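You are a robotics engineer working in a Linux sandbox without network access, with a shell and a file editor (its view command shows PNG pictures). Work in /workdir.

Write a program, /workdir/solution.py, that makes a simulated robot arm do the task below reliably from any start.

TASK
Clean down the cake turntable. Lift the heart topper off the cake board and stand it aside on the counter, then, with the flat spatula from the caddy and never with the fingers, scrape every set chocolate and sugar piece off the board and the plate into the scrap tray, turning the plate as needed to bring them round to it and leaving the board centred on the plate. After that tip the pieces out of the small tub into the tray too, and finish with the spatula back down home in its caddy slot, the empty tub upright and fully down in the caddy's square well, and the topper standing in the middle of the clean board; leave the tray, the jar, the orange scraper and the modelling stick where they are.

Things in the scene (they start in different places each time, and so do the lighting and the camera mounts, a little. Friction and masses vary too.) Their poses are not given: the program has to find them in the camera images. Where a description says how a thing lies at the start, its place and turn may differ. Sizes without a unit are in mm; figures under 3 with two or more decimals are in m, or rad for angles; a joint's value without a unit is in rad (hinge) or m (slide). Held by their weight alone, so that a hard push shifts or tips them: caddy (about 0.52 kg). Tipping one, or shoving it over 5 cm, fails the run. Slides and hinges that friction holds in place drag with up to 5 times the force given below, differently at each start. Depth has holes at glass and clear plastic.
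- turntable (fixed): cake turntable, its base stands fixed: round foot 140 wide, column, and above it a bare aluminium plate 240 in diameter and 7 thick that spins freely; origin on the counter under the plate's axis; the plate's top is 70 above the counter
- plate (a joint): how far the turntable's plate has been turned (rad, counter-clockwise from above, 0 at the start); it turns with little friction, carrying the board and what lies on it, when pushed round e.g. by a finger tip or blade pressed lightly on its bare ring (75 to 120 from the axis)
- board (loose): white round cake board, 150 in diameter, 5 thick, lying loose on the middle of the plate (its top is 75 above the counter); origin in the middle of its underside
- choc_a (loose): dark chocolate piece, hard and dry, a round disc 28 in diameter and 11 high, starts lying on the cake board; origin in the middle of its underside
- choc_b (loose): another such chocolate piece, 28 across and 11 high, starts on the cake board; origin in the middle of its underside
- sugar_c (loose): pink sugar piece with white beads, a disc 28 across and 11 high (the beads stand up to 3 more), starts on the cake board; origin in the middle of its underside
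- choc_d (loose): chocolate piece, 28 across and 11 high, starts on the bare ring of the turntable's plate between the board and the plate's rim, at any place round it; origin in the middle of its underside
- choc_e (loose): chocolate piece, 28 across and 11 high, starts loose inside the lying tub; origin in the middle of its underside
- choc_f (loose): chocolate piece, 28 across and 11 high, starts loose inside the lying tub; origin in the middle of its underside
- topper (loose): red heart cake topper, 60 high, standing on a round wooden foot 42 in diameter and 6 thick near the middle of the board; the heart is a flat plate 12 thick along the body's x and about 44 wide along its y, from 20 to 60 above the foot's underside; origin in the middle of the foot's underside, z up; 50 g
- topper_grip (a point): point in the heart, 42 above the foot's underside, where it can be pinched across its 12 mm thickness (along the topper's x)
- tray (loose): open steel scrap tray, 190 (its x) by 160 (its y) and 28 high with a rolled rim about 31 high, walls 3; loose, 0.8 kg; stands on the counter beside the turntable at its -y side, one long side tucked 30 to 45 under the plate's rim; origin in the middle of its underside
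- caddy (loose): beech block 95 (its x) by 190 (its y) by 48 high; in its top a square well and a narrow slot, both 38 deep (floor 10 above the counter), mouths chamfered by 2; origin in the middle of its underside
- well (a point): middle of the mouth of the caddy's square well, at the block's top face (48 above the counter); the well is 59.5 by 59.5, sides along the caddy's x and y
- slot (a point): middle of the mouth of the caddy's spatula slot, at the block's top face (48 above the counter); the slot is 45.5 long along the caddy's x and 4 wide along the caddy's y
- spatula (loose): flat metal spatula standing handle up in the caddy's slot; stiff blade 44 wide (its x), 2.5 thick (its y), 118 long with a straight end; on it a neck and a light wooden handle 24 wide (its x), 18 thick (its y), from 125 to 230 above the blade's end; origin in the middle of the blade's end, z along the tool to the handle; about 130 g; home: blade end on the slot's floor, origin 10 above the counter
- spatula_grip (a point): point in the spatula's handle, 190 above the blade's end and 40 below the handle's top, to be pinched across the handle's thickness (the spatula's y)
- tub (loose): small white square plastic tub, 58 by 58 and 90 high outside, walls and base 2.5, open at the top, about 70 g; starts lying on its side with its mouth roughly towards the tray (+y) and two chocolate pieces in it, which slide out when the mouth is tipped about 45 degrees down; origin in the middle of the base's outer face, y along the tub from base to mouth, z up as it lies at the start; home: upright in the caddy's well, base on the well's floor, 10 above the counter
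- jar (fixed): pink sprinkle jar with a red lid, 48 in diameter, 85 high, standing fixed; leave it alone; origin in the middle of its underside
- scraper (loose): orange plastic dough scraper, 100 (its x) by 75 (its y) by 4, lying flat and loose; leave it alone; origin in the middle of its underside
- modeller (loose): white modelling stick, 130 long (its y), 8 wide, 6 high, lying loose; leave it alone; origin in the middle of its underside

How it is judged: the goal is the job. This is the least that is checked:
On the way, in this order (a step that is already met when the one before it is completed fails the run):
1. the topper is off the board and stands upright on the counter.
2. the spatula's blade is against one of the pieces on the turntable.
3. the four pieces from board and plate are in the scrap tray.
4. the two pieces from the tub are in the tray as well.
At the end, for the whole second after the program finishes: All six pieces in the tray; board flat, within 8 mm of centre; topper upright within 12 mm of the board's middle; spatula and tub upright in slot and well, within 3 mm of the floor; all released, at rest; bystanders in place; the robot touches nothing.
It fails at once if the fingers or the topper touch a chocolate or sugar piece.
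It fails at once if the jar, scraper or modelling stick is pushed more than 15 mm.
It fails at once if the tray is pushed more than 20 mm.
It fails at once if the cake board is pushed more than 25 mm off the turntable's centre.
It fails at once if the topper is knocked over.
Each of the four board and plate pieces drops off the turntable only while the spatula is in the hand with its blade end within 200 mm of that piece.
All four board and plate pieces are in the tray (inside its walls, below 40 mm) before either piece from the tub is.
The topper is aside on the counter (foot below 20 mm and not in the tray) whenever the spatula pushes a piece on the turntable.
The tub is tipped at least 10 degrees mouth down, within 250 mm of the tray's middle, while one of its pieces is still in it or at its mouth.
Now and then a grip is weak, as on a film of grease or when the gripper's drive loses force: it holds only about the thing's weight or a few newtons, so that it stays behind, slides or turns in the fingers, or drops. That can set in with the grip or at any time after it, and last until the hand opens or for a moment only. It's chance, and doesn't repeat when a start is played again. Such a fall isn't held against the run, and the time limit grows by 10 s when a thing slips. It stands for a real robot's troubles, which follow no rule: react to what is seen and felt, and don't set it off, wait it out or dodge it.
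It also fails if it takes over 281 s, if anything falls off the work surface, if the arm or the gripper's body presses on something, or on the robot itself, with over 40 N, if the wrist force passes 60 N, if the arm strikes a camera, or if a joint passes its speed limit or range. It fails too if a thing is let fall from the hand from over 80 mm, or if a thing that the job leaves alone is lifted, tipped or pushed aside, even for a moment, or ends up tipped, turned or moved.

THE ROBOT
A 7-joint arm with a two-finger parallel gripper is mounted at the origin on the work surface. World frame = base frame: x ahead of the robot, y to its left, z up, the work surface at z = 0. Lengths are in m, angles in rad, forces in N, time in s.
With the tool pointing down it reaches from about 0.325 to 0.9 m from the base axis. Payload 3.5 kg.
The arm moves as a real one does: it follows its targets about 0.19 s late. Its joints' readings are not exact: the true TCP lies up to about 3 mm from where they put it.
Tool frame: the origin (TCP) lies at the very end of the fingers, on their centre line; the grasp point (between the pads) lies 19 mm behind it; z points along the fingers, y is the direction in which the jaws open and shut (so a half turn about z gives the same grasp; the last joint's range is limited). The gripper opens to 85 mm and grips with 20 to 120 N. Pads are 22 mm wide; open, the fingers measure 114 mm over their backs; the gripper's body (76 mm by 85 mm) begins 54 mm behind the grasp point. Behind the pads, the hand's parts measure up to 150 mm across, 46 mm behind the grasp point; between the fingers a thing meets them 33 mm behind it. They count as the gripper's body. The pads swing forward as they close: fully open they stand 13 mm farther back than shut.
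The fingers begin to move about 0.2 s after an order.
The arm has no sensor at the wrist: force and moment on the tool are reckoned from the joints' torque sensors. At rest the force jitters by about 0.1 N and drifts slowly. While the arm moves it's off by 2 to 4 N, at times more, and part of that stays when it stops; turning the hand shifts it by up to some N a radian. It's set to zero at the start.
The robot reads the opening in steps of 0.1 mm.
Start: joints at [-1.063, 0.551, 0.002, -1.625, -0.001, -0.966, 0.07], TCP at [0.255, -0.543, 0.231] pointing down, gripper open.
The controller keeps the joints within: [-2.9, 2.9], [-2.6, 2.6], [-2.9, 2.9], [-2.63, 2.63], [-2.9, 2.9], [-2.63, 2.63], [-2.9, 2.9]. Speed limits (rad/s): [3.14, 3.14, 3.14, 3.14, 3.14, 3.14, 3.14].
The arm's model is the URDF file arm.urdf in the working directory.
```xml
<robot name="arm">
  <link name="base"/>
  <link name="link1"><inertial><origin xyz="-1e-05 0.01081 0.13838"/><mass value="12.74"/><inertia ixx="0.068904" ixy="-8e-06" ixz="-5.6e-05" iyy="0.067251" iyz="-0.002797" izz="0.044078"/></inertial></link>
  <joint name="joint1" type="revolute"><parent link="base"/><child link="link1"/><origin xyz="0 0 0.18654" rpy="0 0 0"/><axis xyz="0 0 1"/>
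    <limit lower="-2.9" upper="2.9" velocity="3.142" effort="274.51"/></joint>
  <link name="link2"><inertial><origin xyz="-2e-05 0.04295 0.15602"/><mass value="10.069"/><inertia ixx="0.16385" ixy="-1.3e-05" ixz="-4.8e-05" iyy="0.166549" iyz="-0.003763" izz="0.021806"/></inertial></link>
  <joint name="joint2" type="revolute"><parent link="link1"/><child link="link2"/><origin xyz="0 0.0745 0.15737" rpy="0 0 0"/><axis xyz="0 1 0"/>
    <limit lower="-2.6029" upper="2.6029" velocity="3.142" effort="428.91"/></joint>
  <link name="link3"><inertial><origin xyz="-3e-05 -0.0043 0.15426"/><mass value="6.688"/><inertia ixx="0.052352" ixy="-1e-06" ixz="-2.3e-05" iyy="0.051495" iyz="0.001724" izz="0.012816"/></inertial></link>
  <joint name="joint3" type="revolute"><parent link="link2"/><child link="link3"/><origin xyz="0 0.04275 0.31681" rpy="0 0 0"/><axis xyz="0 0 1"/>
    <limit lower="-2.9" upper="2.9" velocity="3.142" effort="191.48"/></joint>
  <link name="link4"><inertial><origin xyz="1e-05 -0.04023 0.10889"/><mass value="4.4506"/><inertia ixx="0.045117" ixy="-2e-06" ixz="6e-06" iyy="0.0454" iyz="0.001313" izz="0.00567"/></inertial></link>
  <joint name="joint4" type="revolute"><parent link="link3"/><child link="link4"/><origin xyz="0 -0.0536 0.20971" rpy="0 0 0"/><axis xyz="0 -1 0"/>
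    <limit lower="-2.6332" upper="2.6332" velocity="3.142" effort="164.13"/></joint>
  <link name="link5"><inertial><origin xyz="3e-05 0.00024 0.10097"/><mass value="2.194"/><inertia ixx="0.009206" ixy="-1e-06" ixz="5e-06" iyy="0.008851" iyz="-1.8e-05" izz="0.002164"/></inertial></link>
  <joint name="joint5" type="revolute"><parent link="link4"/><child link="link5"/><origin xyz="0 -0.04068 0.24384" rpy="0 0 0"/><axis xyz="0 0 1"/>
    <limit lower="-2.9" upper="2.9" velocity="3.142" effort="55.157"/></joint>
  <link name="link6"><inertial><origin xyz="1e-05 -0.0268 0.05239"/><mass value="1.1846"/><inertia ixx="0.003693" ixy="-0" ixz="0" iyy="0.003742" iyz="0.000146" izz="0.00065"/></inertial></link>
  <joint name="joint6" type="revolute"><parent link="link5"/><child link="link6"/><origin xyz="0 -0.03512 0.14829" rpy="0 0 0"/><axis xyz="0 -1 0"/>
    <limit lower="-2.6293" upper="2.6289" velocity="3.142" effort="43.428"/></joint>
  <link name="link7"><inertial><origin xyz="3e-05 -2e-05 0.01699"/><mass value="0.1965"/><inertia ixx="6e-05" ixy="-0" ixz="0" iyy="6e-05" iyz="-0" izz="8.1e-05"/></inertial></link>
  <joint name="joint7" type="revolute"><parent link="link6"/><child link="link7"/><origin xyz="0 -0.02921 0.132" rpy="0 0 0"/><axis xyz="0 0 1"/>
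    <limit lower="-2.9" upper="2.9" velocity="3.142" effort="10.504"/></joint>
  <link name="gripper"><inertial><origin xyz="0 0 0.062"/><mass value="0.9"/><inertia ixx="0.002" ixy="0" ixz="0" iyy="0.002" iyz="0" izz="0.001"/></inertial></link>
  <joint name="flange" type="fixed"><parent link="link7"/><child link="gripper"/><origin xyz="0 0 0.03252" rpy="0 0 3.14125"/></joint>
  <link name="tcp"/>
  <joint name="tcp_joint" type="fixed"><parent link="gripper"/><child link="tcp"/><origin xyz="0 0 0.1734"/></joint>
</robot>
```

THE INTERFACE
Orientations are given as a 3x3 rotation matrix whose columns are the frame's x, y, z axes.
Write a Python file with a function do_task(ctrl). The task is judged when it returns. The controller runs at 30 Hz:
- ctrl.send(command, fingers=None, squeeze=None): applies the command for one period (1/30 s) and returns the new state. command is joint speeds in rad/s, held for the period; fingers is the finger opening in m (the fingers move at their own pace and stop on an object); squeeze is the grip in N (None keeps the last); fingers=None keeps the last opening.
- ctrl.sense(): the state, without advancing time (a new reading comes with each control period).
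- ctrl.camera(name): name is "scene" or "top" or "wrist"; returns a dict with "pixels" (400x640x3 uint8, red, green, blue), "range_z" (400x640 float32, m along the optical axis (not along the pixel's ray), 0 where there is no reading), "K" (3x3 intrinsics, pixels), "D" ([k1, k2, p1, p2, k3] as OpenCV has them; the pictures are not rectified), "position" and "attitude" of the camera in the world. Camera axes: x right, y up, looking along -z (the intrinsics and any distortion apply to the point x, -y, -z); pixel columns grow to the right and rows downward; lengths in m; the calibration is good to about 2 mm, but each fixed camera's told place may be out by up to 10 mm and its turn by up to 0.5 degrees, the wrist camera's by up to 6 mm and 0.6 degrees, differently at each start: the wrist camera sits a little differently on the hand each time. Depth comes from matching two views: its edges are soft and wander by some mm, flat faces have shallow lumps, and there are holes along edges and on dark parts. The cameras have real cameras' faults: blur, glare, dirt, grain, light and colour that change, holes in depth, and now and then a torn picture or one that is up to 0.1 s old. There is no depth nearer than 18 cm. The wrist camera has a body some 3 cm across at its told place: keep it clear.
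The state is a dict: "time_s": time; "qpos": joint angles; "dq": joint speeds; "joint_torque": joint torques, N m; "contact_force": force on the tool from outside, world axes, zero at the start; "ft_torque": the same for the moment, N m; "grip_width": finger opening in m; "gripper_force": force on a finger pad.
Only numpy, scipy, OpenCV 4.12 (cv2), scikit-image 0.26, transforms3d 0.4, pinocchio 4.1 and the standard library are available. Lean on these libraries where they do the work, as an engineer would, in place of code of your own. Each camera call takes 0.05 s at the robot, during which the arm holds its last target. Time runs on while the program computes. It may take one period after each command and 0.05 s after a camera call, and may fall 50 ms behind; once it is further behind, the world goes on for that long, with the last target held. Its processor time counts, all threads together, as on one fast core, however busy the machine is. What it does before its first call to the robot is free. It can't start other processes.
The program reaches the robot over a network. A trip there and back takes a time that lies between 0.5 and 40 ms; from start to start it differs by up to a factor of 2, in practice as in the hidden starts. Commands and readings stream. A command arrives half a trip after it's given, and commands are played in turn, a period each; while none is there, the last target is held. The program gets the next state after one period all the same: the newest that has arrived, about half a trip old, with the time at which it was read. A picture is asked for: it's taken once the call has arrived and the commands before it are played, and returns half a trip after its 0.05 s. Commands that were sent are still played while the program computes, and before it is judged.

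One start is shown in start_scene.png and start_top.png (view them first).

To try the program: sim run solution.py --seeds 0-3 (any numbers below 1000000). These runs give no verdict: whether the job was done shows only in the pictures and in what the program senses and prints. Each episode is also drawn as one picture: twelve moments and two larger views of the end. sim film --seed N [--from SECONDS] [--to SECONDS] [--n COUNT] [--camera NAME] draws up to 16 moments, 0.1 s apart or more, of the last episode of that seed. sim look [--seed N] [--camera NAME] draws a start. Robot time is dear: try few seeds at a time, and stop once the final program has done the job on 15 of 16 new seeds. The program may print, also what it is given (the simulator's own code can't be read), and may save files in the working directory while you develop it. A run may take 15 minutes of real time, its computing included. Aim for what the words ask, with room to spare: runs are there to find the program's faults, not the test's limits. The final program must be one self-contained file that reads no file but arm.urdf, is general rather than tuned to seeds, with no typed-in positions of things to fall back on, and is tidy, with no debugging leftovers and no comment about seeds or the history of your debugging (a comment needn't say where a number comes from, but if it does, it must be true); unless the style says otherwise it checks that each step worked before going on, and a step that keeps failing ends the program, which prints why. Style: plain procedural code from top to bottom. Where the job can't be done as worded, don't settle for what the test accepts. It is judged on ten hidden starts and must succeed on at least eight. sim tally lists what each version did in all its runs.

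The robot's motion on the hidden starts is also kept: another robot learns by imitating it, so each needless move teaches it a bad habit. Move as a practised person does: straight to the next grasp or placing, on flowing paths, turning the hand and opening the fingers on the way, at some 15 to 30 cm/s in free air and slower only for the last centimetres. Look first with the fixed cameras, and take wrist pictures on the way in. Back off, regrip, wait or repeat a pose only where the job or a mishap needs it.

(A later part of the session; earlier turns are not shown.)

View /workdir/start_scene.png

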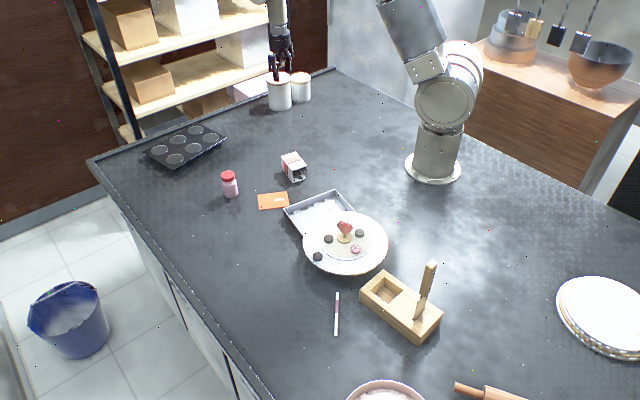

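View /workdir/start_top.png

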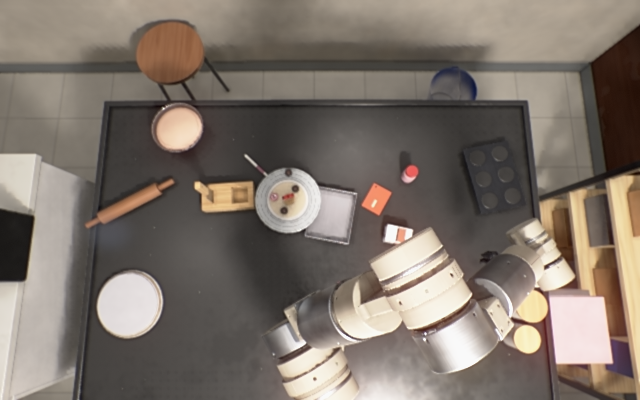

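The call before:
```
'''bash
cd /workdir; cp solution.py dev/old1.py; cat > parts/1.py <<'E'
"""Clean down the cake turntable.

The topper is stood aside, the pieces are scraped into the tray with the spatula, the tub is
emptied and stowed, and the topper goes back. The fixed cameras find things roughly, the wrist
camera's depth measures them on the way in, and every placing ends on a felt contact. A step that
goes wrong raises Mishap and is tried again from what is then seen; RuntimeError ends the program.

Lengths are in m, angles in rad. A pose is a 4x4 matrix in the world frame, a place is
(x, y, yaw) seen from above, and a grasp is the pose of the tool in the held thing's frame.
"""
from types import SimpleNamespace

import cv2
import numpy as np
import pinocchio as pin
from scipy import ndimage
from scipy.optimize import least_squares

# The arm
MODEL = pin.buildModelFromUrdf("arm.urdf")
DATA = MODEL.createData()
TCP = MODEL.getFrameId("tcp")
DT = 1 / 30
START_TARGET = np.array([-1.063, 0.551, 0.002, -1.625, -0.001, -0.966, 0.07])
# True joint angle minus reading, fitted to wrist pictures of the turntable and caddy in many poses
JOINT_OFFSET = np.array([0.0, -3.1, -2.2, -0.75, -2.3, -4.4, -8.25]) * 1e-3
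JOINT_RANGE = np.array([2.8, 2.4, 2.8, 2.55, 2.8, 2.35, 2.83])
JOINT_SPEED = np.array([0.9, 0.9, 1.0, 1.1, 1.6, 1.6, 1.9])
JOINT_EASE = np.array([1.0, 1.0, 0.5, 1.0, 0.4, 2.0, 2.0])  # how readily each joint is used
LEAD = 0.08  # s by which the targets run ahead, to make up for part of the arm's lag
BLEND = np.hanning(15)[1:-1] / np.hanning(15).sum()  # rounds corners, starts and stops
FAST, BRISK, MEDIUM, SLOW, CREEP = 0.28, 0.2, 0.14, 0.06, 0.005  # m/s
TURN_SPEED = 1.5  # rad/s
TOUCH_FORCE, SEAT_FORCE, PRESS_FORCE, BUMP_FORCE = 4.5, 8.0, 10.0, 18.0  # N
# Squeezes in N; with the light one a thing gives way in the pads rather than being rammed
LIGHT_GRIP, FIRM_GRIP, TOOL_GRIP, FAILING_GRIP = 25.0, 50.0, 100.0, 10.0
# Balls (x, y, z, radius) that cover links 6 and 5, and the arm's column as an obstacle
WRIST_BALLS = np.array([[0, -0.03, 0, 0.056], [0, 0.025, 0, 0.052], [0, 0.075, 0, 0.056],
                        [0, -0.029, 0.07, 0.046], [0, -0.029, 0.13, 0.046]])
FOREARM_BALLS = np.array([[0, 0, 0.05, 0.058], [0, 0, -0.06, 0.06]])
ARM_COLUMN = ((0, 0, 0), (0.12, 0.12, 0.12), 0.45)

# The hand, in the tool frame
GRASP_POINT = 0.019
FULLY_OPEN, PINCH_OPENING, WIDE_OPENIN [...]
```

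    return plane @ standing(np.array(centre) / 1e3, 0.0, yaw), np.sort(size) / 1e3


def floor_under(points):
    """Height of what a thing would come to rest on at each of the points."""
    floor = np.where(outside(points, world.tray, TRAY) < 0, TRAY_FLOOR, 0.0)
    for place, outline, top in ((world.caddy, CADDY, CADDY_TOP), (world.plate, PLATE, PLATE_TOP),
                                (world.board, BOARD, BOARD_TOP)):
        floor = np.where(outside(points, place, outline) < 0, top, floor)
    for home, reach in ((spatula_home(), 0.004), (tub_home(0), 0.01)):
        floor = np.where(apart(points, home[:2, 3]) < reach, CADDY_FLOOR, floor)
    return floor


def strays(view, near, margin):
    """Clusters of points and their colours, largest first, that stand more than margin above
    everything known."""
    heights, cells = height_map(view, near, 0.3, 0.003)
    known = np.where(abs(outside(cells, world.tray, TRAY)) < 0.008, TRAY_TOP, floor_under(cells))
    for name, (place, outline, top) in [*world.obstacles.items(), ("column", ARM_COLUMN)]:
        if name != "tray":
            near_it = outside(cells, place, outline) < (0.005 if name == "turntable" else 0.008)
            known = np.where(near_it, np.maximum(known, min(top, BOARD_TOP) if name == "turntable"
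                                                 else top), known)
    labels, count = ndimage.label(ndimage.binary_opening(
        ndimage.binary_closing(heights > known + margin, np.ones((2, 2))), np.ones((2, 2))))
    seen = view.z < 0.27
    points, colours = view.points[seen].astype(float), view.picture["pixels"][seen].astype(float)
    i, j = np.clip(np.round((points[:, :2] - cells[0, 0]) / 0.003).astype(int), 0, len(cells) - 1).T
    label = np.where(points[:, 2] > known[i, j] + margin / 2,
                     ndimage.grey_dilation(labels, 3)[i, j], 0)
    sizes = np.bincount(label, minlength=count + 1)
    return [(points[label == k], colours[label == k])
            for k in 1 + np.argsort(-sizes[1:]) if sizes[k] > 150]


def search(name, recognise):
    """Look for a thing from above where it was lost, and round about; recognise takes a view and
    a spot and returns the thing's pose or None."""
    world.obstacles.pop(name, None)
    near = world.lost[name][:2]
    arm.fingers = PINCH_OPENING if arm.fingers < 0.02 else arm.fingers
    for offset in ((0, 0), (0.16, 0), (-0.16, 0), (0, 0.25), (0, -0.25)):
        spot, pose = near + offset, None
        for _ in range(2):
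            reach = np.linalg.norm(spot)
            view = look(go_over(hand_down(spot * np.clip(reach, 0.37, 0.8) / reach, 0.31, 0.0)))
            pose = recognise(view, spot) if pose is None else first_of(recognise(view, spot), pose)
            if pose is None or apart(pose[:2, 3], spot) < 0.12:
                break
            spot = pose[:2, 3]
        if pose is not None:
            return pose
    raise RuntimeError(f"the {name} is nowhere to be found")


def first_of(value, otherwise):
    return otherwise if value is None else value

E
cat > parts/4.py <<'E'

# ---------------------------------------------------------------- the first look

def counter_map(view):
    """Heights over the whole counter, the cells, and which of them are in reach and unclaimed."""
    heights, cells = height_map(view, (0.4, 0.0), 0.75, 0.005)
    return heights, cells, abs(apart(cells, (0, 0)) - 0.6) < 0.3


def find_on_counter(name, maps, outline, top, band, allowed=True):
    """Rough place of a thing's flat top, from the map that shows it best."""
    for place, known, _ in world.obstacles.values():
        allowed = allowed & (outside(maps[0][1], place, known) > 0.01)
    found = [best_match(abs(heights - top) < band, cells, outline, in_reach & allowed)
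             for heights, cells, in_reach in maps]
    place, score = max(found, key=lambda match: match[1])
    if score < 0.35:
        raise Mishap(f"the {name} is nowhere to be seen")
    return place


def find_tray(view):
    """The tray's place, from its rim beside the plate."""
    heights, cells = height_map(view, world.plate, 0.34, 0.004)
    place, score = best_match((heights > 0.018) & (heights < 0.036), cells, TRAY,
                              abs(apart(cells, world.plate) - 0.165) < 0.03, rim=True)
    rim = view.points[::2, ::2][abs(view.z[::2, ::2] - 0.028) < 0.006]
    rim = rim[(abs(outside(rim, place, TRAY)) < 0.012) & (outside(rim, world.plate, PLATE) > 0.02)]
    if score < 0.2 or len(rim) < 60:
        raise Mishap("the tray is not seen beside the turntable")
    return fit_outline(rim, place, TRAY)[0]


def note_caddy(place):
    world.caddy = place
    note("caddy", place, CADDY, CADDY_TOP)


def note_spatula_at_home():
    note("spatula", np.r_[spatula_home()[:2, 3], world.caddy[2]], (BLADE_HALF_WIDTH, 0.012, 0.0),
         CADDY_FLOOR + SPATULA_LENGTH)


def note_clutter(heights, cells):
    """Keep clear of whatever else stands on the counter, too."""
    tall = (heights > 0.025) & (apart(cells, (0, 0)) > 0.2)
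    for place, outline, _ in world.obstacles.values():
        tall &= outside(cells, place, outline) > 0.035
    labels, count = ndimage.label(ndimage.binary_opening(tall, np.ones((3, 3))))
    for label in range(1, count + 1):
        blob = labels == label
        centre, size, angle = cv2.minAreaRect((1e3 * cells[blob]).astype(np.float32))
        height = np.percentile(heights[blob], 95)
        if height < 0.2:  # anything taller is the arm itself
            note(f"clutter {label}", np.r_[np.array(centre) / 1e3, np.radians(angle)],
                 (size[0] / 2e3 + 0.005, size[1] / 2e3 + 0.005, 0.0), height)


def marks_on_counter(view, cells):
    """Cells in which a fixed view shows something, however flat, against the plain counter."""
    pixels = project(view.picture, view.camera, np.dstack([cells, np.zeros(cells.shape[:2])]))
    pixels = pixels.astype(np.float32)
    colours = cv2.GaussianBlur(view.picture["pixels"].astype(np.float32), (0, 0), 1.3)
    edges = abs(colours - cv2.medianBlur(view.picture["pixels"], 15)).max(axis=2)
    orange = cv2.remap(colours[..., 0] - colours[..., 2], pixels, None, cv2.INTER_LINEAR)
    return ((cv2.remap(edges, pixels, None, cv2.INTER_LINEAR, borderValue=255) > 14)
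            | (orange > np.median(orange) + 25))


def parking_spot(view, marks):
    """A bare spot for the topper near the turntable, out of the way of the other steps."""
    heights, cells = height_map(view, world.plate, PARKING_REACH, 0.005)
    taken = ndimage.binary_opening(heights > 0.003, np.ones((2, 2))) | marks & ~(heights < 0.003)
    room = 0.005 * ndimage.distance_transform_edt(~taken)
    for place, outline, height in world.obstacles.values():
        for_hand = np.interp(height, [0.035, 0.045, 0.09, 0.15], [0.0, 0.035, 0.035, 0.08])
        room = np.minimum(room, outside(cells, place, outline) - for_hand)
    beside_well = abs(local(cells, world.caddy)[1] - WELL_Y)
    cost = (apart(cells, world.plate) + 0.3 * apart(cells, world.caddy)
            + 10 * np.maximum(0.06 - room, 0) + 3 * np.maximum(0.13 - beside_well, 0))
    cost[(room < 0.035) | (abs(apart(cells, (0, 0)) - 0.6) > 0.22)] = np.inf
    if cost.min() == np.inf:
        raise Mishap("no free spot for the topper is seen on the counter")
    return cells[np.unravel_index(cost.argmin(), cost.shape)]


def look_from_afar():
    """Find things roughly with the fixed cameras; return the counter's map and its marks."""
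    world.obstacles, world.camera_shift = {}, {"scene": np.zeros(2), "top": np.zeros(2)}
    scene, top = fixed_view("scene"), fixed_view("top")
    heights, cells, _ = scene_map = counter_map(scene)
    world.plate = find_on_counter("turntable", [scene_map], PLATE, BOARD_TOP, 0.015)
    offset = (world.plate - match_near(top, world.plate, PLATE, BOARD_TOP, 0.015, 0.04)[0])[:2]
    world.camera_shift["top"] += offset
    top.points[..., :2] += offset
    top.camera[:2, 3] += offset
    note("turntable", world.plate, PLATE, BOARD_TOP + PIECE_HEIGHT)
    tall = heights > 0.15
    caddy = find_on_counter("caddy", [scene_map], CADDY, CADDY_TOP, 0.012,
                            ndimage.maximum_filter(tall, 33))
    handle = cells[tall & (outside(cells, caddy, CADDY) < 0.03)]
    note_caddy(caddy + (0, 0, 0 if local(handle, caddy)[1].sum() > 0 else np.pi))
    note_spatula_at_home()
    maps = [scene_map, counter_map(top)]
    note("tub", find_on_counter("tub", maps, TUB_SIDE, TUB_WIDTH, 0.01), TUB_SIDE, TUB_WIDTH)
    note("jar", find_on_counter("jar", maps, JAR, JAR_TOP, 0.012), JAR, JAR_TOP)
    round_plate = grid(world.plate, PARKING_REACH, 0.005)
    return heights, cells, marks_on_counter(scene, round_plate) | marks_on_counter(top, round_plate)


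def survey():
    """Find everything from afar, then measure the turntable and tray from above the topper."""
    heights, cells, marks = look_from_afar()
    view = look(plan(arm.q, [(hand_down(world.plate[:2] - (0.02, 0.0), 0.27, 0.0), FAST)]))
    plate = measure(view, world.plate, PLATE, (PLATE_TOP + BOARD_TOP) / 2, 0.007)
    world.board = measure(view, world.plate, BOARD, BOARD_TOP + 0.0055, 0.008)
    if plate is None or world.board is None:
        raise Mishap("the turntable with its board is not seen from above")
    correction, world.plate = (plate - world.plate)[:2], plate
    for rough in [*world.camera_shift.values(), world.caddy,
                  *(place for place, _, _ in world.obstacles.values())]:
        rough[:2] += correction
    world.tray = find_tray(view)
    note("tray", world.tray, TRAY, TRAY_TOP)
    note_clutter(heights, cells + correction)
    world.parking = parking_spot(view, marks)
    world.topper = find_heart(view, world.board, BOARD_TOP)
    if world.topper is None:
        raise Mishap("the topper is not seen on the board")
    update_pieces(view)
    world.pieces = [piece for piece in world.pieces if apart(piece, world.topper[:2, 3]) > 0.024]


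# ---------------------------------------------------------------- the topper

def find_heart(view, guess, floor):
    """Pose of the topper if it stands upright on a floor near a guess, else None."""
    points = view.points[abs(view.z - floor - 0.057) < 0.009]
    points = points[apart(points, guess) < 0.05]
    if len(points) < 80 or np.percentile(points[:, 2], 90) < floor + 0.055:
        return None
    yaw = bearing(np.linalg.eigh(np.cov(points[:, :2].T))[1][:, 0])
    low, high = np.percentile(local(points, (0, 0, yaw)), [3, 97], axis=1)
    if not (high[0] - low[0] < 0.02 and 0.028 < high[1] - low[1] < 0.052):
        return None
    x, y = (low + high) / 2
    return standing(x * heading(yaw) + y * heading(yaw + np.pi / 2), floor, yaw)


def recognise_topper(view, near):
    """Pose of the topper, standing or lying on its heart's face, anywhere in a view; or None."""
    for points, colours in strays(view, near, 0.006):
        red = (colours[:, 0] - colours[:, 1] > 0.2 * colours[:, 0]) & (
            colours[:, 1] - colours[:, 2] < 0.1 * colours[:, 0])
        if red.sum() < 100 or np.ptp(points[:, :2], axis=0).max() > 0.085:
            continue
        heart = np.median(points[red], axis=0)
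        floor, top = float(floor_under(heart)), np.percentile(points[:, 2], 98)
        if top > floor + 0.05:
            return find_heart(view, heart, floor)
        if top > floor + 0.032:  # the rim of the foot stands highest
            rim = points[points[:, 2] > floor + 0.034]
            across = np.linalg.eigh(np.cov(rim[:, :2].T))[1][:, 1]
            ahead = np.array([-across[1], across[0]])
            ahead *= np.sign(ahead @ (heart - rim.mean(axis=0))[:2])
            axis, face = np.r_[0.968 * ahead, -0.25], np.r_[0.25 * ahead, 0.968]
            sideways = across * (across @ (points[red].mean(axis=0) - rim.mean(axis=0))[:2])
            foot = rim[:, :2].mean(axis=0) + sideways - 0.007 * ahead
            return frame(np.r_[foot, floor + 0.0203], face, axis)
    return None


def pick_up_fallen(name, pose, grasps, width, opening, goals):
    """Pick a lying thing with the grasp that makes it cheapest to bring it to one of its goals."""
    for k, piece in enumerate(world.pieces):
        note(f"piece {k}", np.r_[piece, 0.0], PIECE, floor_under(piece) + PIECE_HEIGHT)
    note("turntable", world.plate, PLATE, BOARD_TOP if apart(pose[:2, 3], world.plate) > 0.2
         else PLATE_TOP)
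    tray = world.obstacles.pop("tray")
    for k, wall in enumerate(((0.093, 0), (-0.093, 0), (0, 0.078), (0, -0.078))):
        centre = standing(world.tray, 0, world.tray[2]) @ shift(*wall)
        note(f"wall {k}", np.r_[centre[:2, 3], world.tray[2]],
             (0.004, 0.08, 0.0) if wall[0] else (0.095, 0.004, 0.0), TRAY_TOP)
    try:
        options = []
        for grasp in grasps:
            path, price = plan_pick(pose @ grasp, opening)
            if price < np.inf and gap_at(pose @ grasp, hand_balls(width)) > 0:
                options.append((price + plan_carry(path.end, name, grasp, goals, 0.07)[2], grasp))
        price, grasp = min(options, key=lambda option: option[0], default=(np.inf, None))
        if price == np.inf:
            raise RuntimeError(f"the {name} has fallen where the hand can't get at it")
        pick(name, pose, grasp, width, opening, TOOL_GRIP if name == "spatula" else FIRM_GRIP)
    finally:
        world.obstacles = {key: shape for key, shape in world.obstacles.items()
                           if not key.startswith(("piece", "wall"))} | {"tray": tray}
        note("turntable", world.plate, PLATE, BOARD_TOP + PIECE_HEIGHT * bool(world.pieces))


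def topper_goals(xy, floor, yaws):
    return [(standing(xy, floor, yaw), standing(xy, floor + 0.02, yaw)) for yaw in yaws]


def put_topper(goals):
    """Carry the topper over and stand it at one of the goals."""
    path, goal, _ = plan_carry(arm.q, "topper", arm.grasp, goals, 0.065)
    arm.squeeze = LIGHT_GRIP
    if path is None or land(path, goal, 0.035) is None:
        raise Mishap("the topper didn't land where it should")
    world.topper = goal
    note("topper", np.r_[goal[:2, 3], 0.0], TOPPER, goal[2, 3] + TOPPER_HEIGHT)
    release(max(PINCH_OPENING, arm.held_width + 0.018))


def pick_topper():
    """Pinch the topper; one that has fallen over is first stood up again at the parking spot."""
    if "topper" in world.lost:
        world.topper = search("topper", recognise_topper)
    if world.topper[2, 2] < 0.9:
        goals = topper_goals(world.parking, 0.0, np.arange(4) * np.pi / 2)
        grasps = [leaning_grasp((out, 0, 0.045), (1, 0, 0), (0, 0, 1), lean, side)
                  for out in (0.0, 0.003) for lean in (0.25, 0.45) for side in (1, -1)]
        pick_up_fallen("topper", world.topper, grasps, HEART_WIDTH, WIDE_OPENING, goals)
        put_topper(goals)
        world.lost["topper"] = world.topper[:3, 3]
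        world.topper = search("topper", recognise_topper)
        if world.topper[2, 2] < 0.9:
            raise Mishap("the topper fell over again")
    yaw, now = bearing(world.topper[:2, 0]), bearing(held_pose()[:2, 0])
    easy = now + 0.4 * wrap(bearing(world.topper[:2, 3]) - now)
    grasp = hand_down((0, 0), TOPPER_PINCH, easy + wrap(yaw + np.pi / 2 - easy, np.pi) - yaw)
    note("turntable", world.plate, PLATE, BOARD_TOP)  # the fingertips stay well above the pieces
    try:
        pick("topper", world.topper, grasp, HEART_THICKNESS, PINCH_OPENING, LIGHT_GRIP)
    finally:
        note("turntable", world.plate, PLATE, BOARD_TOP + PIECE_HEIGHT * bool(world.pieces))


def move_topper(xy, floor):
    """Stand the topper on a floor at xy."""
    if arm.held and apart(held_pose()[:2, 3], world.topper[:2, 3]) < 0.004:
        land(plan(arm.q, []), world.topper, 0.1)  # the grip failed in lifting: take a fresh one
        world.lost["topper"] = world.topper[:3, 3]
        release(PINCH_OPENING)
        move((raised(held_pose(), 0.06), MEDIUM))
    if not arm.held:
        pick_topper()
    yaw = bearing(held_pose()[:2, 0])
    put_topper(topper_goals(xy, floor, [yaw] if arm.grasp[2, 2] < -0.9 else yaw + np.arange(4) * 1.6))


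def stand_topper_aside():
    move_topper(world.parking, 0.0)


def put_topper_back():
    """Stand the topper in the middle of the board, withdraw, and see that it stands there."""
    move_topper(world.board, BOARD_TOP)
    hand = held_pose()
    view = look(plan(arm.q, [(raised(hand, 0.06), MEDIUM), (raised(hand, 0.14), BRISK)]))
    topper = find_heart(view, world.board, BOARD_TOP)
    if topper is None or apart(topper[:2, 3], world.board) > 0.007:
        world.lost["topper"] = world.topper[:3, 3]
        raise Mishap("the topper doesn't stand in the middle of the board")

E
cat > parts/5.py <<'E'

# ---------------------------------------------------------------- holding the spatula

def spatula_home():
    """The spatula's pose in its slot; it is symmetric, so its x is taken away from the robot."""
    slot = standing(world.caddy, CADDY_FLOOR, world.caddy[2]) @ shift(y=SLOT_Y)
    return standing(slot[:2, 3], CADDY_FLOOR, wrap(world.caddy[2], np.pi))


def spatula_grasp():
    return hand_down((0, 0), SPATULA_PINCH, 0.0)


def measure_caddy(view):
    place = measure(view, world.caddy, CADDY, CADDY_TOP)
    if place is None:
        raise Mishap("the caddy is not seen from above")
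    place[2] = world.caddy[2] + wrap(place[2] - world.caddy[2], np.pi)
    note_caddy(place)


def recognise_spatula(view, near):
    """Pose of the spatula, in its slot or lying with its y up, anywhere in a view; or None."""
    home = spatula_home()
    if np.sum((abs(view.z - 0.19) < 0.06) & (apart(view.points, home[:2, 3]) < 0.025)) > 150:
        return home
    for points, _ in strays(view, near, 0.012):
        face, size = top_face(points)
        if abs(size[0] - HANDLE_WIDTH) > 0.01 or abs(size[1] - HANDLE_LENGTH) > 0.02:
            continue
        x, y, z = apply(np.linalg.inv(face), view.points[view.z < 0.27]).T
        on_blade = (abs(z + HANDLE_THICKNESS / 2 - BLADE_HALF_THICKNESS) < 0.003) & (abs(x) < 0.02)
        side = np.sign(np.sign(y[on_blade & (abs(abs(y) - 0.085) < 0.02)]).sum())
        if side:
            origin = apply(face, np.array([0, side * (SPATULA_LENGTH - HANDLE_LENGTH / 2),
                                           -HANDLE_THICKNESS / 2]))
            return frame(origin, side * face[:3, 0], -side * face[:3, 1])
    return None


def spatula_in_hand(view):
    """The grasp as it is now, from the outline of handle and blade that faces the camera."""
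    points = view.points[view.z > BOARD_TOP + PIECE_HEIGHT + 0.004]
    points = apply(arm.mount @ np.linalg.inv(view.camera), points)
    x, _, z = (points[(abs(points[:, 1]) < 0.008) & (points[:, 2] < 0.16)] + (0, 0, GRASP_POINT)).T
    bins = (z / 0.003).astype(int)
    edge = [np.flatnonzero(bins == k)[x[bins == k].argmax()] for k in np.unique(bins)]
    tilts, offsets = np.meshgrid(np.arange(-0.6, 0.6, 0.004), np.arange(-0.005, 0.0051, 0.0005))
    tilts, offsets = tilts.reshape(-1, 1), offsets.reshape(-1, 1)
    across = x[edge] * np.cos(tilts) - z[edge] * np.sin(tilts) - offsets - 0.0005
    miss = np.minimum(abs(across - HANDLE_WIDTH / 2), abs(across - BLADE_HALF_WIDTH))
    fits = np.exp(-(miss / 0.0012) ** 2).sum(axis=1)
    tilt, offset = tilts[fits.argmax(), 0], offsets[fits.argmax(), 0]
    across, along = x * np.cos(tilt) - z * np.sin(tilt) - offset, x * np.sin(tilt) + z * np.cos(tilt)
    along = along[(across > 0.015) & (across < 0.022)]
    if fits.max() < 10 or len(along) < 8:
        return None
    shoulder = np.median(along[along < np.percentile(along, 10) + 0.003])
    return np.linalg.inv(shift(z=-GRASP_POINT) @ turn(y=tilt)
                         @ shift(x=offset, z=shoulder + BLADE_LENGTH) @ turn(x=np.pi))


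def check_spatula(view):
    """Allow for a small slip of the spatula in the fingers; raise Mishap after a large one."""
    grasp = spatula_in_hand(view)
    if grasp is None:
        grasp = spatula_in_hand(wrist_view())
    if grasp is None:
        arm.grip_failed = True
        raise Mishap("the spatula is not seen in the hand")
    end = np.linalg.inv(grasp)[:3, 3]
    if np.linalg.norm(end - np.linalg.inv(arm.grasp)[:3, 3]) > 0.003:
        arm.grasp = grasp
    if abs(end[0]) > 0.012 or abs(end[2] - SPATULA_PINCH) > 0.005:
        arm.grip_failed = True
        raise Mishap("the spatula has moved in the fingers")


def regrip_spatula():
    """Stand the spatula on what is under it, between the fingers, and take a fresh grip."""
    now = held_pose()
    spot, yaw = now[:2, 3], bearing(now[:2, 0])
    if abs(apart(spot, world.plate) - PLATE_RADIUS) < 0.02:
        spot = world.plate[:2] + RING * heading(bearing(spot - world.plate[:2]))
    foot = spot + np.outer([-1, 0, 1], BLADE_HALF_WIDTH * heading(yaw))
    floor = CADDY_FLOOR if floor_under(spot) == CADDY_FLOOR else floor_under(foot).max()
    upright = standing(spot, floor, yaw)
    arm.squeeze = LIGHT_GRIP
    play(plan(arm.q, [(at_least(standing(spot, now[2, 3], yaw), floor + 0.004), MEDIUM),
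                      (raised(upright, 0.004), 0.1), (raised(upright, -0.004), 0.015)], arm.grasp),
         touch_below=1.0)
    world.lost["spatula"] = upright[:3, 3]
    release(HANDLE_THICKNESS + 0.006)
    move((upright @ spatula_grasp(), SLOW))
    grip("spatula", upright, HANDLE_THICKNESS, TOOL_GRIP)


def pick_spatula():
    """Take the spatula from its slot; one that has fallen is first put back there."""
    if "spatula" in world.lost and not arm.held:
        pose = search("spatula", recognise_spatula)
        if pose[2, 2] < 0.95:
            grasps = [leaning_grasp((0, out, 0.17), (0, 1, 0), (0, 0, 1), lean, -1)
                      for out in (-0.003, 0.002) for lean in (0.75, 0.4)]
            pick_up_fallen("spatula", pose, grasps, HANDLE_WIDTH, PINCH_OPENING, spatula_goals(2))
    if arm.held:
        put_spatula_back()
    home = spatula_home()
    note_spatula_at_home()
    arm.fingers = PINCH_OPENING
    measure_caddy(look(go_over(raised(home @ spatula_grasp(), 0.09))))
    pick("spatula", spatula_home(), spatula_grasp(), HANDLE_THICKNESS, PINCH_OPENING, TOOL_GRIP)


def spatula_goals(ways):
    homes = [spatula_home() @ turn(z=k * np.pi) for k in range(ways)]
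    return [(home, raised(home, CADDY_TOP - CADDY_FLOOR + 0.02)) for home in homes]


def held_like_a_tool():
    return arm.held == "spatula" and abs(arm.grasp[0, 0]) > 0.7


def put_spatula_back():
    as_picked = held_like_a_tool()
    path, home, _ = plan_carry(arm.q, "spatula", arm.grasp, spatula_goals(1 if as_picked else 2),
                               0.0 if as_picked else 0.07)
    if path is None:
        raise Mishap("no way is found to bring the spatula to its slot")
    if not as_picked:  # lying in the fingers, it needs the strong grip until it is upright
        play(path)
        path = plan(arm.q, [])
    arm.squeeze = LIGHT_GRIP
    tries = [(0.0, (0, 0))] * as_picked + [(ENTRY_TILT, (0, 0.001 * y))
                                           for y in (0, 2, -2, 4, -4, 6, -6, 8, -8)]
    if not insert(path, home, home[:2, 0], BLADE_HALF_WIDTH, tries):
        arm.grip_failed = True
        raise Mishap("the spatula didn't go into its slot")
    note_spatula_at_home()
    release(PINCH_OPENING)


# ---------------------------------------------------------------- scraping

def update_pieces(view):
    """Bring the list of pieces on the turntable up to date; hidden ones stay as they were."""
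    heights, cells = height_map(view, world.plate, 0.14, 0.002, BOARD_TOP + PIECE_HEIGHT + 0.004)
    above = heights - np.where(outside(cells, world.board, BOARD) < 0, BOARD_TOP, PLATE_TOP)
    on, off = above > 0.007, above < 0.007
    seen = discs(on, off, cells)
    for piece in world.pieces:
        spot = apart(cells, piece) < PIECE_RADIUS
        if (len(seen) < 4 and off[spot].sum() < 0.4 * spot.sum()
                and all(apart(piece, other) > 0.024 for other in seen)):
            seen.append(piece)
    world.pieces = seen


def look_at_turntable(*waypoints):
    """Take the spatula through waypoints, then check its grip, the board and the pieces."""
    view = look(plan(arm.q, waypoints, arm.grasp))
    check_spatula(view)
    board = measure(view, world.board, BOARD, BOARD_TOP + 0.0055, 0.008)
    if board is not None and apart(board, world.board) > 0.003:
        world.board = board
    update_pieces(view)


def to_tray():
    return bearing(world.tray[:2] - world.plate[:2])


def on_ring(piece):
    return outside(piece, world.board, BOARD) > -0.004


def blade(xy, z, along):
    """Pose of the upright spatula with a face of its blade square to a direction."""
    return standing(xy, z, along + np.pi / 2)


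def lift_blade():
    return at_least(held_pose(), BLADE_TRAVEL), MEDIUM


def behind(piece, along):
    return piece - (PIECE_RADIUS + 0.008) * heading(along)


def rim_point(piece, along):
    """Where a piece that is pushed in a direction leaves the plate."""
    ahead, aside = local(piece, (*world.plate[:2], along))
    return piece + (np.sqrt(max(PLATE_RADIUS ** 2 - aside ** 2, 0)) - ahead) * heading(along)


def best_stroke(piece):
    """Direction in which one straight stroke takes a piece into the tray, or None."""
    others = np.array([other for other in world.pieces if other is not piece]).reshape(-1, 2)
    best, best_cost = None, np.inf
    for along in to_tray() + np.radians(np.arange(-40, 41, 5)):
        ahead, aside = local(piece, (*world.plate[:2], along))
        if abs(aside) > 0.06 or (on_ring(piece) and ahead < 0):
            continue
        first, last = behind(piece, along), rim_point(piece, along)
        margin = -outside(last + 0.01 * heading(along), world.tray, TRAY)
        room = outside(others, (*(first + last) / 2, along),
                       (apart(first, last) / 2 + 0.002, BLADE_HALF_WIDTH, 0.0)).min(initial=1.0)
        heaping = sum(max(0.03 - apart(last, spot), 0) for spot in world.drops)
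        cost = (0.5 * abs(aside) + 0.02 * abs(along - to_tray()) + heaping
                + 3 * max(0.045 - margin, 0) + 10 * max(0.02 - room, 0))
        if margin > 0.032 and room > 0.012 and cost < best_cost:
            best, best_cost = along, cost
    return best


def stroke(piece, along):
    """Waypoints that push a piece off the rim, the blade dropping once it has left the board."""
    first, last = behind(piece, along), rim_point(piece, along) - 0.002 * heading(along)
    line = np.linspace(first, last, int(apart(first, last) / 0.002) + 2)
    over_board = np.flatnonzero([
        outside(world.board, (*xy, along), (BLADE_HALF_THICKNESS, BLADE_HALF_WIDTH, 0.0))
        < BOARD_RADIUS + 0.004 for xy in line])
    high, low = BOARD_TOP + BLADE_GAP, PLATE_TOP + BLADE_GAP
    way = [(first, BLADE_TRAVEL - 0.003, MEDIUM), (first, high if len(over_board) else low, 0.08)]
    if len(over_board):
        way += [(line[min(over_board[-1] + 2, len(line) - 1)], high, 0.1),
                (line[min(over_board[-1] + 6, len(line) - 1)], low, 0.08)]
    way += [(last, low, 0.08), (last, BLADE_TRAVEL, MEDIUM)]
    return [(blade(xy, z, along), speed) for xy, z, speed in way]


def plan_turn(angle):
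    """Where on the ring to start turning the plate, which corner of the blade to press with, and
    the blade's first and last yaw. The blade keeps its face roughly to the way it goes, since a
    load along its width would twist it in the fingers."""
    now, centre, options = held_pose(), world.plate[:2], []
    twist = np.sign(angle) * max(abs(angle) - 0.9, 0)
    for first in np.radians(np.arange(0, 360, 10)):
        if any(-0.6 < np.sign(angle) * wrap(bearing(piece - centre) - first) < 1.2
               for piece in world.pieces if on_ring(piece)):
            continue
        for side in (-1, 1):
            yaw = wrap(first + (angle - twist) / 2 + (side < 0) * np.pi)
            if max(abs(yaw - bearing(centre)), abs(yaw + twist - bearing(centre))) > 2.4:
                continue
            there = max(apart(centre + RING * heading(first), now[:2, 3]) / FAST,
                        abs(yaw - bearing(now[:2, 0])) / TURN_SPEED)
            back = max(RING * apart(heading(first + angle), heading(to_tray())) / FAST,
                       abs(yaw + twist - wrap(to_tray() + np.pi / 2)) / TURN_SPEED)
            options.append((there + back, first, side, yaw, yaw + twist))
    if not options:
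        raise RuntimeError("there is no room on the ring to turn the plate by")
    return min(options)[1:]


def turn_plate(piece):
    """Press a corner of the blade on the bare ring and turn the plate to bring a piece round."""
    centre = world.plate[:2]
    angle = wrap(to_tray() - bearing(piece - centre))
    first, side, first_yaw, last_yaw = plan_turn(angle)
    under_pinch = np.arctan2(BLADE_HALF_WIDTH, SPATULA_PINCH + GRASP_POINT)

    def pressing(share, z):
        return (standing(centre + RING * heading(first + share * angle), z,
                         first_yaw + share * (last_yaw - first_yaw))
                @ turn(y=-side * under_pinch) @ shift(x=side * BLADE_HALF_WIDTH))

    path = plan(arm.q, [lift_blade(), (pressing(0, BLADE_TRAVEL), FAST),
                        (pressing(0, PLATE_TOP + 0.012), MEDIUM)], arm.grasp)
    landed = land(path, pressing(0, PLATE_TOP), 0.02)
    if landed is None or abs(landed) > 0.004:
        arm.grip_failed = True
        raise Mishap("the blade didn't meet the plate where it should")
    wanted, offset = arm.free_force[2] + PRESS_FORCE, np.array([0.0, 0.0, -0.0005])

    def keep_pressing(q):
        offset[2] = np.clip(offset[2] + 1.5e-5 * (arm.state["contact_force"][2] - wanted),
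                            -0.004, 0.002)
        return nudged(q, offset)

    arc = [(pressing(share, PLATE_TOP + landed), 0.11)
           for share in np.linspace(0, 1, int(abs(angle) / 0.1) + 2)]
    play(plan(arm.q, arc, arm.grasp), adjust=keep_pressing)
    spin = turn(z=angle)[:2, :2]
    world.pieces = [centre + spin @ (other - centre) for other in world.pieces]
    world.board = np.r_[centre + spin @ (world.board[:2] - centre), 0.0]


def next_stroke():
    """The piece to deal with next and its stroke, which is None if the plate must turn first."""
    pieces = sorted(world.pieces, key=lambda piece: (not on_ring(piece),
                                                     -piece @ heading(to_tray())))
    for piece in [piece for piece in pieces if on_ring(piece)] or pieces:
        along = best_stroke(piece)
        if along is not None:
            return piece, along
    if abs(wrap(to_tray() - bearing(pieces[0] - world.plate[:2]))) < 0.2:
        return pieces[0], to_tray()
    return pieces[0], None


def centre_board():
    """Nudge the board back to the middle of the plate with the blade."""
    inward = bearing(world.plate[:2] - world.board[:2])
    along = to_tray() + wrap(inward - to_tray(), np.pi)
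    first = world.board[:2] - (BOARD_RADIUS + 0.008) * heading(inward)
    last = world.plate[:2] - (BOARD_RADIUS + BLADE_HALF_THICKNESS) * heading(inward)
    low = PLATE_TOP + 0.0018
    world.board = world.plate.copy()
    look_at_turntable(lift_blade(), (blade(first, BLADE_TRAVEL, along), FAST),
                      (blade(first, low, along), SLOW), (blade(last, low, along), 0.02),
                      (blade(first, low + 0.004, along), SLOW),
                      (blade(first, BLADE_TRAVEL, along), MEDIUM))


def scrape():
    """Clear board and plate, looking again from behind each piece on the way down to it."""
    beside = world.plate[:2] - 0.1 * heading(to_tray()) - 0.03 * heading(to_tray() + np.pi / 2)
    look_at_turntable((at_least(held_pose(), BLADE_TRAVEL + 0.015), BRISK),
                      (blade(beside, BLADE_TRAVEL + 0.02, to_tray()), FAST))
    for _ in range(20):
        if not world.pieces and apart(world.board, world.plate) < 0.0055:
            note("turntable", world.plate, PLATE, BOARD_TOP)
            return
        if not world.pieces:
            centre_board()
            continue
        piece, along = next_stroke()
        waypoints = [lift_blade()]
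        if along is None:
            turn_plate(piece)
            waypoints = [lift_blade()]
        elif apart(held_pose()[:2, 3], behind(piece, along)) < 0.04:
            waypoints = stroke(piece, along)
            world.pieces = [other for other in world.pieces if other is not piece]
            world.drops.append(rim_point(piece, along))
        if world.pieces:
            piece, along = next_stroke()
            along = first_of(along, to_tray())
            waypoints.append((blade(behind(piece, along), BLADE_TRAVEL, along), 0.24))
        look_at_turntable(*waypoints)
    raise RuntimeError("the pieces don't come off the turntable")


def clean_turntable():
    if held_like_a_tool() and arm.grip_failed:
        regrip_spatula()
    if not held_like_a_tool():
        pick_spatula()
    arm.squeeze = TOOL_GRIP
    scrape()
    put_spatula_back()

E
cat > parts/6.py <<'E'

# ---------------------------------------------------------------- the tub

def tub_home(side):
    """The tub's pose in the well, for each of the four ways round that it fits."""
    return (standing(world.caddy, CADDY_FLOOR, world.caddy[2]) @ shift(y=WELL_Y)
            @ turn(z=side * np.pi / 2) @ turn(x=np.pi / 2))


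def tub_grasps():
    """Grasps across the tub near its mouth, the handiest first; shallow ones pass over the jar."""
    return [leaning_grasp((0, TUB_LENGTH - 0.022, TUB_WIDTH / 2 - depth), (0, 0, 1), (0, 1, 0),
                          lean, side) @ shift(z=GRASP_POINT)
            for depth, side in ((0.014, 1), (0.014, -1), (0.0, 1), (0.0, -1))
            for lean in (0.17, 0.3, 0.44)]


def mouth_evidence(view, face):
    """Positive if the mouth of a lying tub is towards the +y of its top face: the label is nearer
    the base, and only at the mouth can the inside be seen."""
    x, y, z = np.moveaxis(apply(np.linalg.inv(face).astype(np.float32), view.points), -1, 0)
    top = (abs(z) < 0.012) & (abs(x) < 0.018) & (abs(abs(y) - 0.017) < 0.007)
    blue = [view.picture["pixels"][top & (side * y > 0), 2] for side in (1, -1)]
    label = 0.0
    if min(map(len, blue)) > 5:
        label = (blue[0].mean() - blue[1].mean()) / (blue[0].mean() + blue[1].mean() + 1)
    inside = (z < -0.023) & (abs(x) < 0.02) & (abs(y) < 0.036)
    return label + 0.3 * np.sign(y[inside]).sum() / (inside.sum() + 40)


def tub_under(face, evidence):
    return face @ turn(z=0 if evidence > 0 else np.pi) @ shift(0, -TUB_LENGTH / 2, -TUB_WIDTH / 2)


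def find_upright_tub(view, guess, floor):
    """Pose of the tub if it stands upright on a floor near a guess, else None."""
    rim = view.points[abs(view.z - floor - TUB_LENGTH + 0.006) < 0.012]
    rim = rim[apart(rim, guess) < 0.06]
    inside = view.z[apart(view.points, guess) < 0.02]
    if len(rim) < 100 or np.sum(inside > floor + 0.07) > 0.3 * len(inside):
        return None
    centre, _, angle = cv2.minAreaRect(1e3 * rim[:, :2])
    place, agreement = fit_outline(rim, np.r_[np.array(centre) / 1e3, np.radians(angle)], TUB_END)
    return standing(place, floor, place[2]) @ turn(x=np.pi / 2) if agreement > 0.5 else None


def recognise_tub(view, near):
    """Pose of the tub, lying or upright, anywhere in a view; or None."""
    for points, _ in strays(view, near, 0.03):
        face, size = top_face(points)
        if abs(size - (TUB_WIDTH, TUB_LENGTH)).max() < 0.012:
            return tub_under(face, mouth_evidence(view, face))
        middle = (points.min(axis=0) + points.max(axis=0)) / 2
        pose = find_upright_tub(view, middle, float(floor_under(middle)))
        if pose is not None:
            return pose
    return None


def sight_tub():
    """Rough pose of the lying tub, from the fixed cameras."""
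    views = [fixed_view(name) for name in world.camera_shift]
    found = [match_near(view, world.obstacles["tub"][0], TUB_SIDE, TUB_WIDTH, 0.011, 0.04)
             for view in views]
    place = max(found, key=lambda match: match[1])[0]
    evidence = sum(mouth_evidence(view, standing(at, TUB_WIDTH, at[2])) * np.cos(at[2] - place[2])
                   for view, (at, score) in zip(views, found) if score > 0.4)
    return tub_under(standing(place, TUB_WIDTH, place[2]), evidence)


def tub_in_place():
    """Whether the far edge of the held tub, too near to have depth, is where the grasp puts it."""
    picture = arm.ctrl.camera("wrist")
    edges = np.array([(0, y, z) for y in (0, TUB_LENGTH) for z in (-TUB_WIDTH / 2, TUB_WIDTH / 2)])
    pixels = project(picture, arm.grasp @ arm.mount, edges)
    u, v = np.round(pixels[pixels[:, 1].argmin()]).astype(int)
    near = picture["range_z"][max(v - 100, 0):v + 100, u - 25:u + 25] < 0.21
    near = ndimage.binary_opening(near, np.ones((3, 3)))[::-1]
    tops = v + 100 - np.argmin(ndimage.binary_closing(near, np.ones((5, 1)))[3:], axis=0) - 3
    clear_edge = np.median(abs(tops - np.median(tops))) <= 1 and abs(np.median(tops) - v) < 90
    return not clear_edge or abs(np.median(tops) - v) <= 4


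def check_tub():
    if not tub_in_place() and not tub_in_place():
        arm.grip_failed = True
        raise Mishap("the tub has moved in the fingers")


def plan_pour(start, grasp):
    """Cheapest path that takes the lifted tub level over the tray and tips it; and its price."""
    at_lip = shift(0, -TUB_LENGTH, TUB_WIDTH / 2) @ grasp
    lip, balls = tool_pose(start) @ np.linalg.inv(at_lip), loaded_balls("tub", grasp)
    middle = world.tray[:2] + 0.016 * heading(to_tray())  # of what the plate doesn't cover
    best, best_price = None, np.inf
    for swivel in np.radians([0, 30, -30, 60, -60, 90, -90, 120, -120, 150, -150, 180]):
        yaw = bearing(lip[:2, 0]) + swivel
        spot = middle - 0.015 * heading(yaw + np.pi / 2)
        for height in (0.048, 0.065):
            level = standing(spot, height, yaw)
            ready, tipped = level @ turn(x=-0.25), level @ turn(x=-world.pour_tilt)
            if (abs(swivel) / TURN_SPEED + 1 > best_price
                    or min(gap_at(pose @ at_lip, balls) for pose in (ready, tipped)) < 0.004):
                continue
            path = plan(start, [(standing(spot, max(lip[2, 3], 0.1), yaw), 0.22), (ready, MEDIUM),
                                (tipped, MEDIUM)], at_lip)
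            price = path.duration + charge(path, balls) + 30 * (height - 0.048) if path else np.inf
            if price < best_price:
                best, best_price = path, price
    return best, best_price


def entry_corner(home):
    """The tub's corner that goes into the well first: away from the hand and from the spatula."""
    to_spatula = home[:2, 0] @ heading(world.caddy[2] + np.pi / 2)
    return -home[:2, 2] - (1 if to_spatula > 0 else -1) * home[:2, 0]


def plan_stow(start, grasp):
    """Cheapest path from pouring to above the well; the tub's home there; and the price."""
    tub = tool_pose(start) @ np.linalg.inv(grasp)
    away = plan(start, [(raised(tub @ turn(x=0.4), 0.03), BRISK)], grasp)
    if away is None:
        return None, None, np.inf
    goals = [(home, corner_first(home, entry_corner(home), TUB_WIDTH / 2, -0.003, 0.02, ENTRY_TILT))
             for home in map(tub_home, (1, -1, 0))]
    path, home, price = plan_carry(away.end, "tub", grasp, goals)
    return joined(away, path), home, price


def plan_lift(start):
    return plan(start, [(raised(tool_pose(start), 0.1), BRISK)])


def choose_tub_grasp(tub, grasps):
    """The tub's frame and a grasp with which picking, pouring and stowing are all comfortable."""
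    world.obstacles.pop("tub", None)
    frames = [tub] if tub[2, 1] < 0.9 else [tub @ turn(y=k * np.pi / 2) for k in range(4)]
    best, best_price = None, np.inf
    for grasp in grasps:
        for pose in frames:
            path, price = plan_pick(pose @ grasp, WIDE_OPENING)
            lift = plan_lift(path.end) if price < best_price else None
            pour, pour_price = plan_pour(lift.end, grasp) if lift else (None, np.inf)
            if price + pour_price >= best_price:
                continue
            stow, _, stow_price = plan_stow(pour.end, grasp)
            price += pour_price + stow_price
            if price < best_price:
                best, best_price = (pose, grasp), price
                if price < path.duration + min(pour.duration + stow.duration, 8.0) + 1.5:
                    return best
    if best is None:
        raise RuntimeError("no grasp of the tub lets the arm both empty and stow it")
    return best


def pick_tub():
    tub = search("tub", recognise_tub) if "tub" in world.lost else sight_tub()
    world.lost["tub"] = tub[:3, 3]
    tub, grasp = choose_tub_grasp(tub, tub_grasps())
    arm.fingers = WIDE_OPENING
    if tub[2, 2] > 0.999 and tub[2, 3] < TUB_WIDTH / 2 + 0.002:  # flat on the counter
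        view = look(go_over(raised(tub @ grasp, 0.11)))
        middle = apply(tub, np.array([0, TUB_LENGTH / 2, 0]))
        place = measure(view, middle, TUB_SIDE, TUB_WIDTH)
        if place is None:
            raise Mishap("the tub is not seen from above")
        jar = world.obstacles["jar"][0]
        note("jar", first_of(measure(view, jar, JAR, JAR_TOP), jar), JAR, JAR_TOP)
        face = standing(place, TUB_WIDTH, place[2])
        tub, grasp = choose_tub_grasp(tub_under(face, mouth_evidence(view, face)),
                                      [grasp] + tub_grasps())
    world.tub = tub
    pick("tub", tub, grasp, TUB_WIDTH, WIDE_OPENING, FIRM_GRIP)


def put_tub_down():
    """Set a tub that is badly held back where it came from, to be picked afresh."""
    arm.squeeze, arm.grip_failed = LIGHT_GRIP, True
    if apart(held_pose()[:2, 3], world.tub[:2, 3]) > 0.01:
        clear = plan(arm.q, [(raised(held_pose(), 0.05), MEDIUM)], arm.grasp)
        play(joined(clear, clear and transfer(clear.end, raised(world.tub, 0.08),
                                              loaded_balls("tub", arm.grasp), arm.grasp)[0]))
    play(plan(arm.q, [(world.tub, 0.04)], arm.grasp), touch_below=1.0)
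    world.lost["tub"] = held_pose()[:3, 3]
    release(FULLY_OPEN - 0.01)
    move((raised(held_pose(), 0.1), MEDIUM))


def empty_and_stow_tub():
    if arm.held:
        put_tub_down()
    pick_tub()
    lift = plan_lift(arm.q)
    pour = lift and plan_pour(lift.end, arm.grasp)[0]
    lifted_at = arm.state["time_s"] + 0.65

    def check_once_lifted(q):
        if lifted_at <= arm.state["time_s"] and not world.tub_checked:
            world.tub_checked = True
            check_tub()
        return q

    world.tub_checked = False
    play(joined(lift, pour), adjust=check_once_lifted)
    path, home, _ = plan_stow(arm.q, arm.grasp)  # meanwhile the pieces slide out
    pause(0.3)
    check_tub()
    play(path)
    check_tub()
    tries = [(ENTRY_TILT, 0.003 * np.array(offset))
             for offset in ((0, 0), (1, 1), (-1, -1), (1, -1), (-1, 1))]
    if not insert(plan(arm.q, []), home, entry_corner(home), TUB_WIDTH / 2, tries):
        raise Mishap("the tub didn't go into the well")
    note("tub", np.r_[home[:2, 3], world.caddy[2]], TUB_END, CADDY_FLOOR + TUB_LENGTH)
    release(WIDE_OPENING)
    inspect_tub(home)


def inspect_tub(home):
    """On the way up to the topper, see that the tub is down and empty and the topper in place."""
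    world.lost["tub"] = home[:3, 3]
    over = hand_down(home[:2, 3] - 0.04 * heading(bearing(spatula_home()[:2, 0])), 0.27,
                     bearing(spatula_home()[:2, 0]))
    view = look(transfer(arm.q, over, hand_balls(WIDE_OPENING), least_rise=0.06)[0])
    inside = view.z[outside(view.points, np.r_[home[:2, 3], world.caddy[2]], TUB_END) < -0.009]
    if find_upright_tub(view, home[:2, 3], CADDY_FLOOR) is None:
        raise Mishap("the tub is not seen upright in the well")
    if np.mean(abs(inside - CADDY_FLOOR - 0.022) < 0.012) > 0.2:
        world.pour_tilt += 0.12
        raise Mishap("a piece is still in the tub")
    del world.lost["tub"]
    seen = view.z[apart(view.points, world.topper[:2, 3]) < 0.02]
    if len(seen) > 100 and np.percentile(seen, 95) < 0.05:
        world.lost["topper"] = world.topper[:3, 3]


# ---------------------------------------------------------------- the job

def attempt(job):
    for _ in range(TRIES):
        try:
            return job()
        except Mishap as mishap:
            print(f"At {arm.state['time_s']:.1f} s {mishap}.")
    raise RuntimeError(f"'{job.__name__.replace('_', ' ')}' went wrong {TRIES} times")


def do_task(ctrl):
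    arm.ctrl, arm.state, arm.rays = ctrl, ctrl.sense(), {}
    arm.q = arm.sent = START_TARGET + JOINT_OFFSET
    arm.fingers, arm.squeeze = FULLY_OPEN, FIRM_GRIP
    let_go()
    world.pieces, world.drops, world.lost, world.pour_tilt = [], [], {}, POUR_TILT
    try:
        attempt(calibrate_wrist_camera)
        attempt(survey)
        attempt(stand_topper_aside)
        attempt(clean_turntable)
        attempt(empty_and_stow_tub)
        attempt(put_topper_back)
        print(f"Done after {arm.state['time_s']:.1f} s.")
    except RuntimeError as reason:
        print(f"Stopped: {reason}.")
E
cat > dev/build.sh <<'E'
cd /workdir; cat parts/[1-6].py > solution.py; cat solution.py dev/logwrap.py > dev/logged.py
E
sed -i "s/dict(vars(world), view=None, obstacles=dict(getattr(world, 'obstacles', {})))/__import__('copy').deepcopy(vars(world))/" dev/logwrap.py
sh dev/build.sh; cat > dev/t7.py <<'E'
import sys,pickle,time
exec(open('solution.py').read())
np.set_printoptions(precision=1,suppress=True,linewidth=200)
class C:
    def camera(s,n): return s.p
arm.ctrl=C(); arm.rays={}
for f in('x1','x2','r0','r1','r2','x3'):
  log,shots,arm.mount=pickle.load(open(f'data/{f}.pkl','rb')); out=[]
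  for n,c,s,held,g,w,who in shots:
    arm.ctrl.p=c; arm.state=s; arm.grasp=g
    if held=='spatula':
        v=wrist_view(); t=time.time(); G=spatula_in_hand(v); t=time.time()-t; out.append(None if G is None else ((np.linalg.inv(G)-np.linalg.inv(g))[[0,2],3]*1e3).round(1))
    if held=='tub':
        r=[]
        for a in(0,.03,-.03,.06,-.06,.3,-.3,1):
            arm.grasp=g@shift(z=-.019)@turn(y=a)@shift(z=.019); r.append(int(tub_in_place()))
        out.append(r)
  print(f,*out,round(t,3))
E
python3 dev/t7.py
```

```text
x1 [-0.9 -0.2] [-1.8 -0.3] [-22.8  -2.1] 0.004
x2 [-0.2  0.5] [-0.6  0.1] [-0.2  0.3] [1, 1, 1, 1, 0, 0, 0, 0] 0.003
r0 [-0.9  0.1] [-0.1  0.1] [-0.1 -0. ] [-0.1  0.1] [1.1 0.8] [-1.2 -0.6] [-0.1  0.2] 0.004
r1 [-1.   0.1] [0.7 0.1] [-0.5  0.2] [-1.   0.3] [-1.6 -0.3] [-1.6 -0.1] [-0.1 -0. ] [-0.5 -0.5] 0.003
r2 [-0.2  0.6] [0.4 0.7] [0.1 0.8] [0.1 0.4] [-0.2  0.2] [-0.2  0.4] 0.003
x3 [1, 1, 1, 1, 1, 1, 1, 1] [1, 1, 1, 1, 0, 0, 0, 0] [1, 1, 1, 1, 0, 0, 0, 0] [1, 1, 1, 1, 0, 0, 0, 0] [1, 1, 0, 1, 0, 0, 0, 0] [1, 1, 0, 1, 0, 0, 0, 0] 0.003
```

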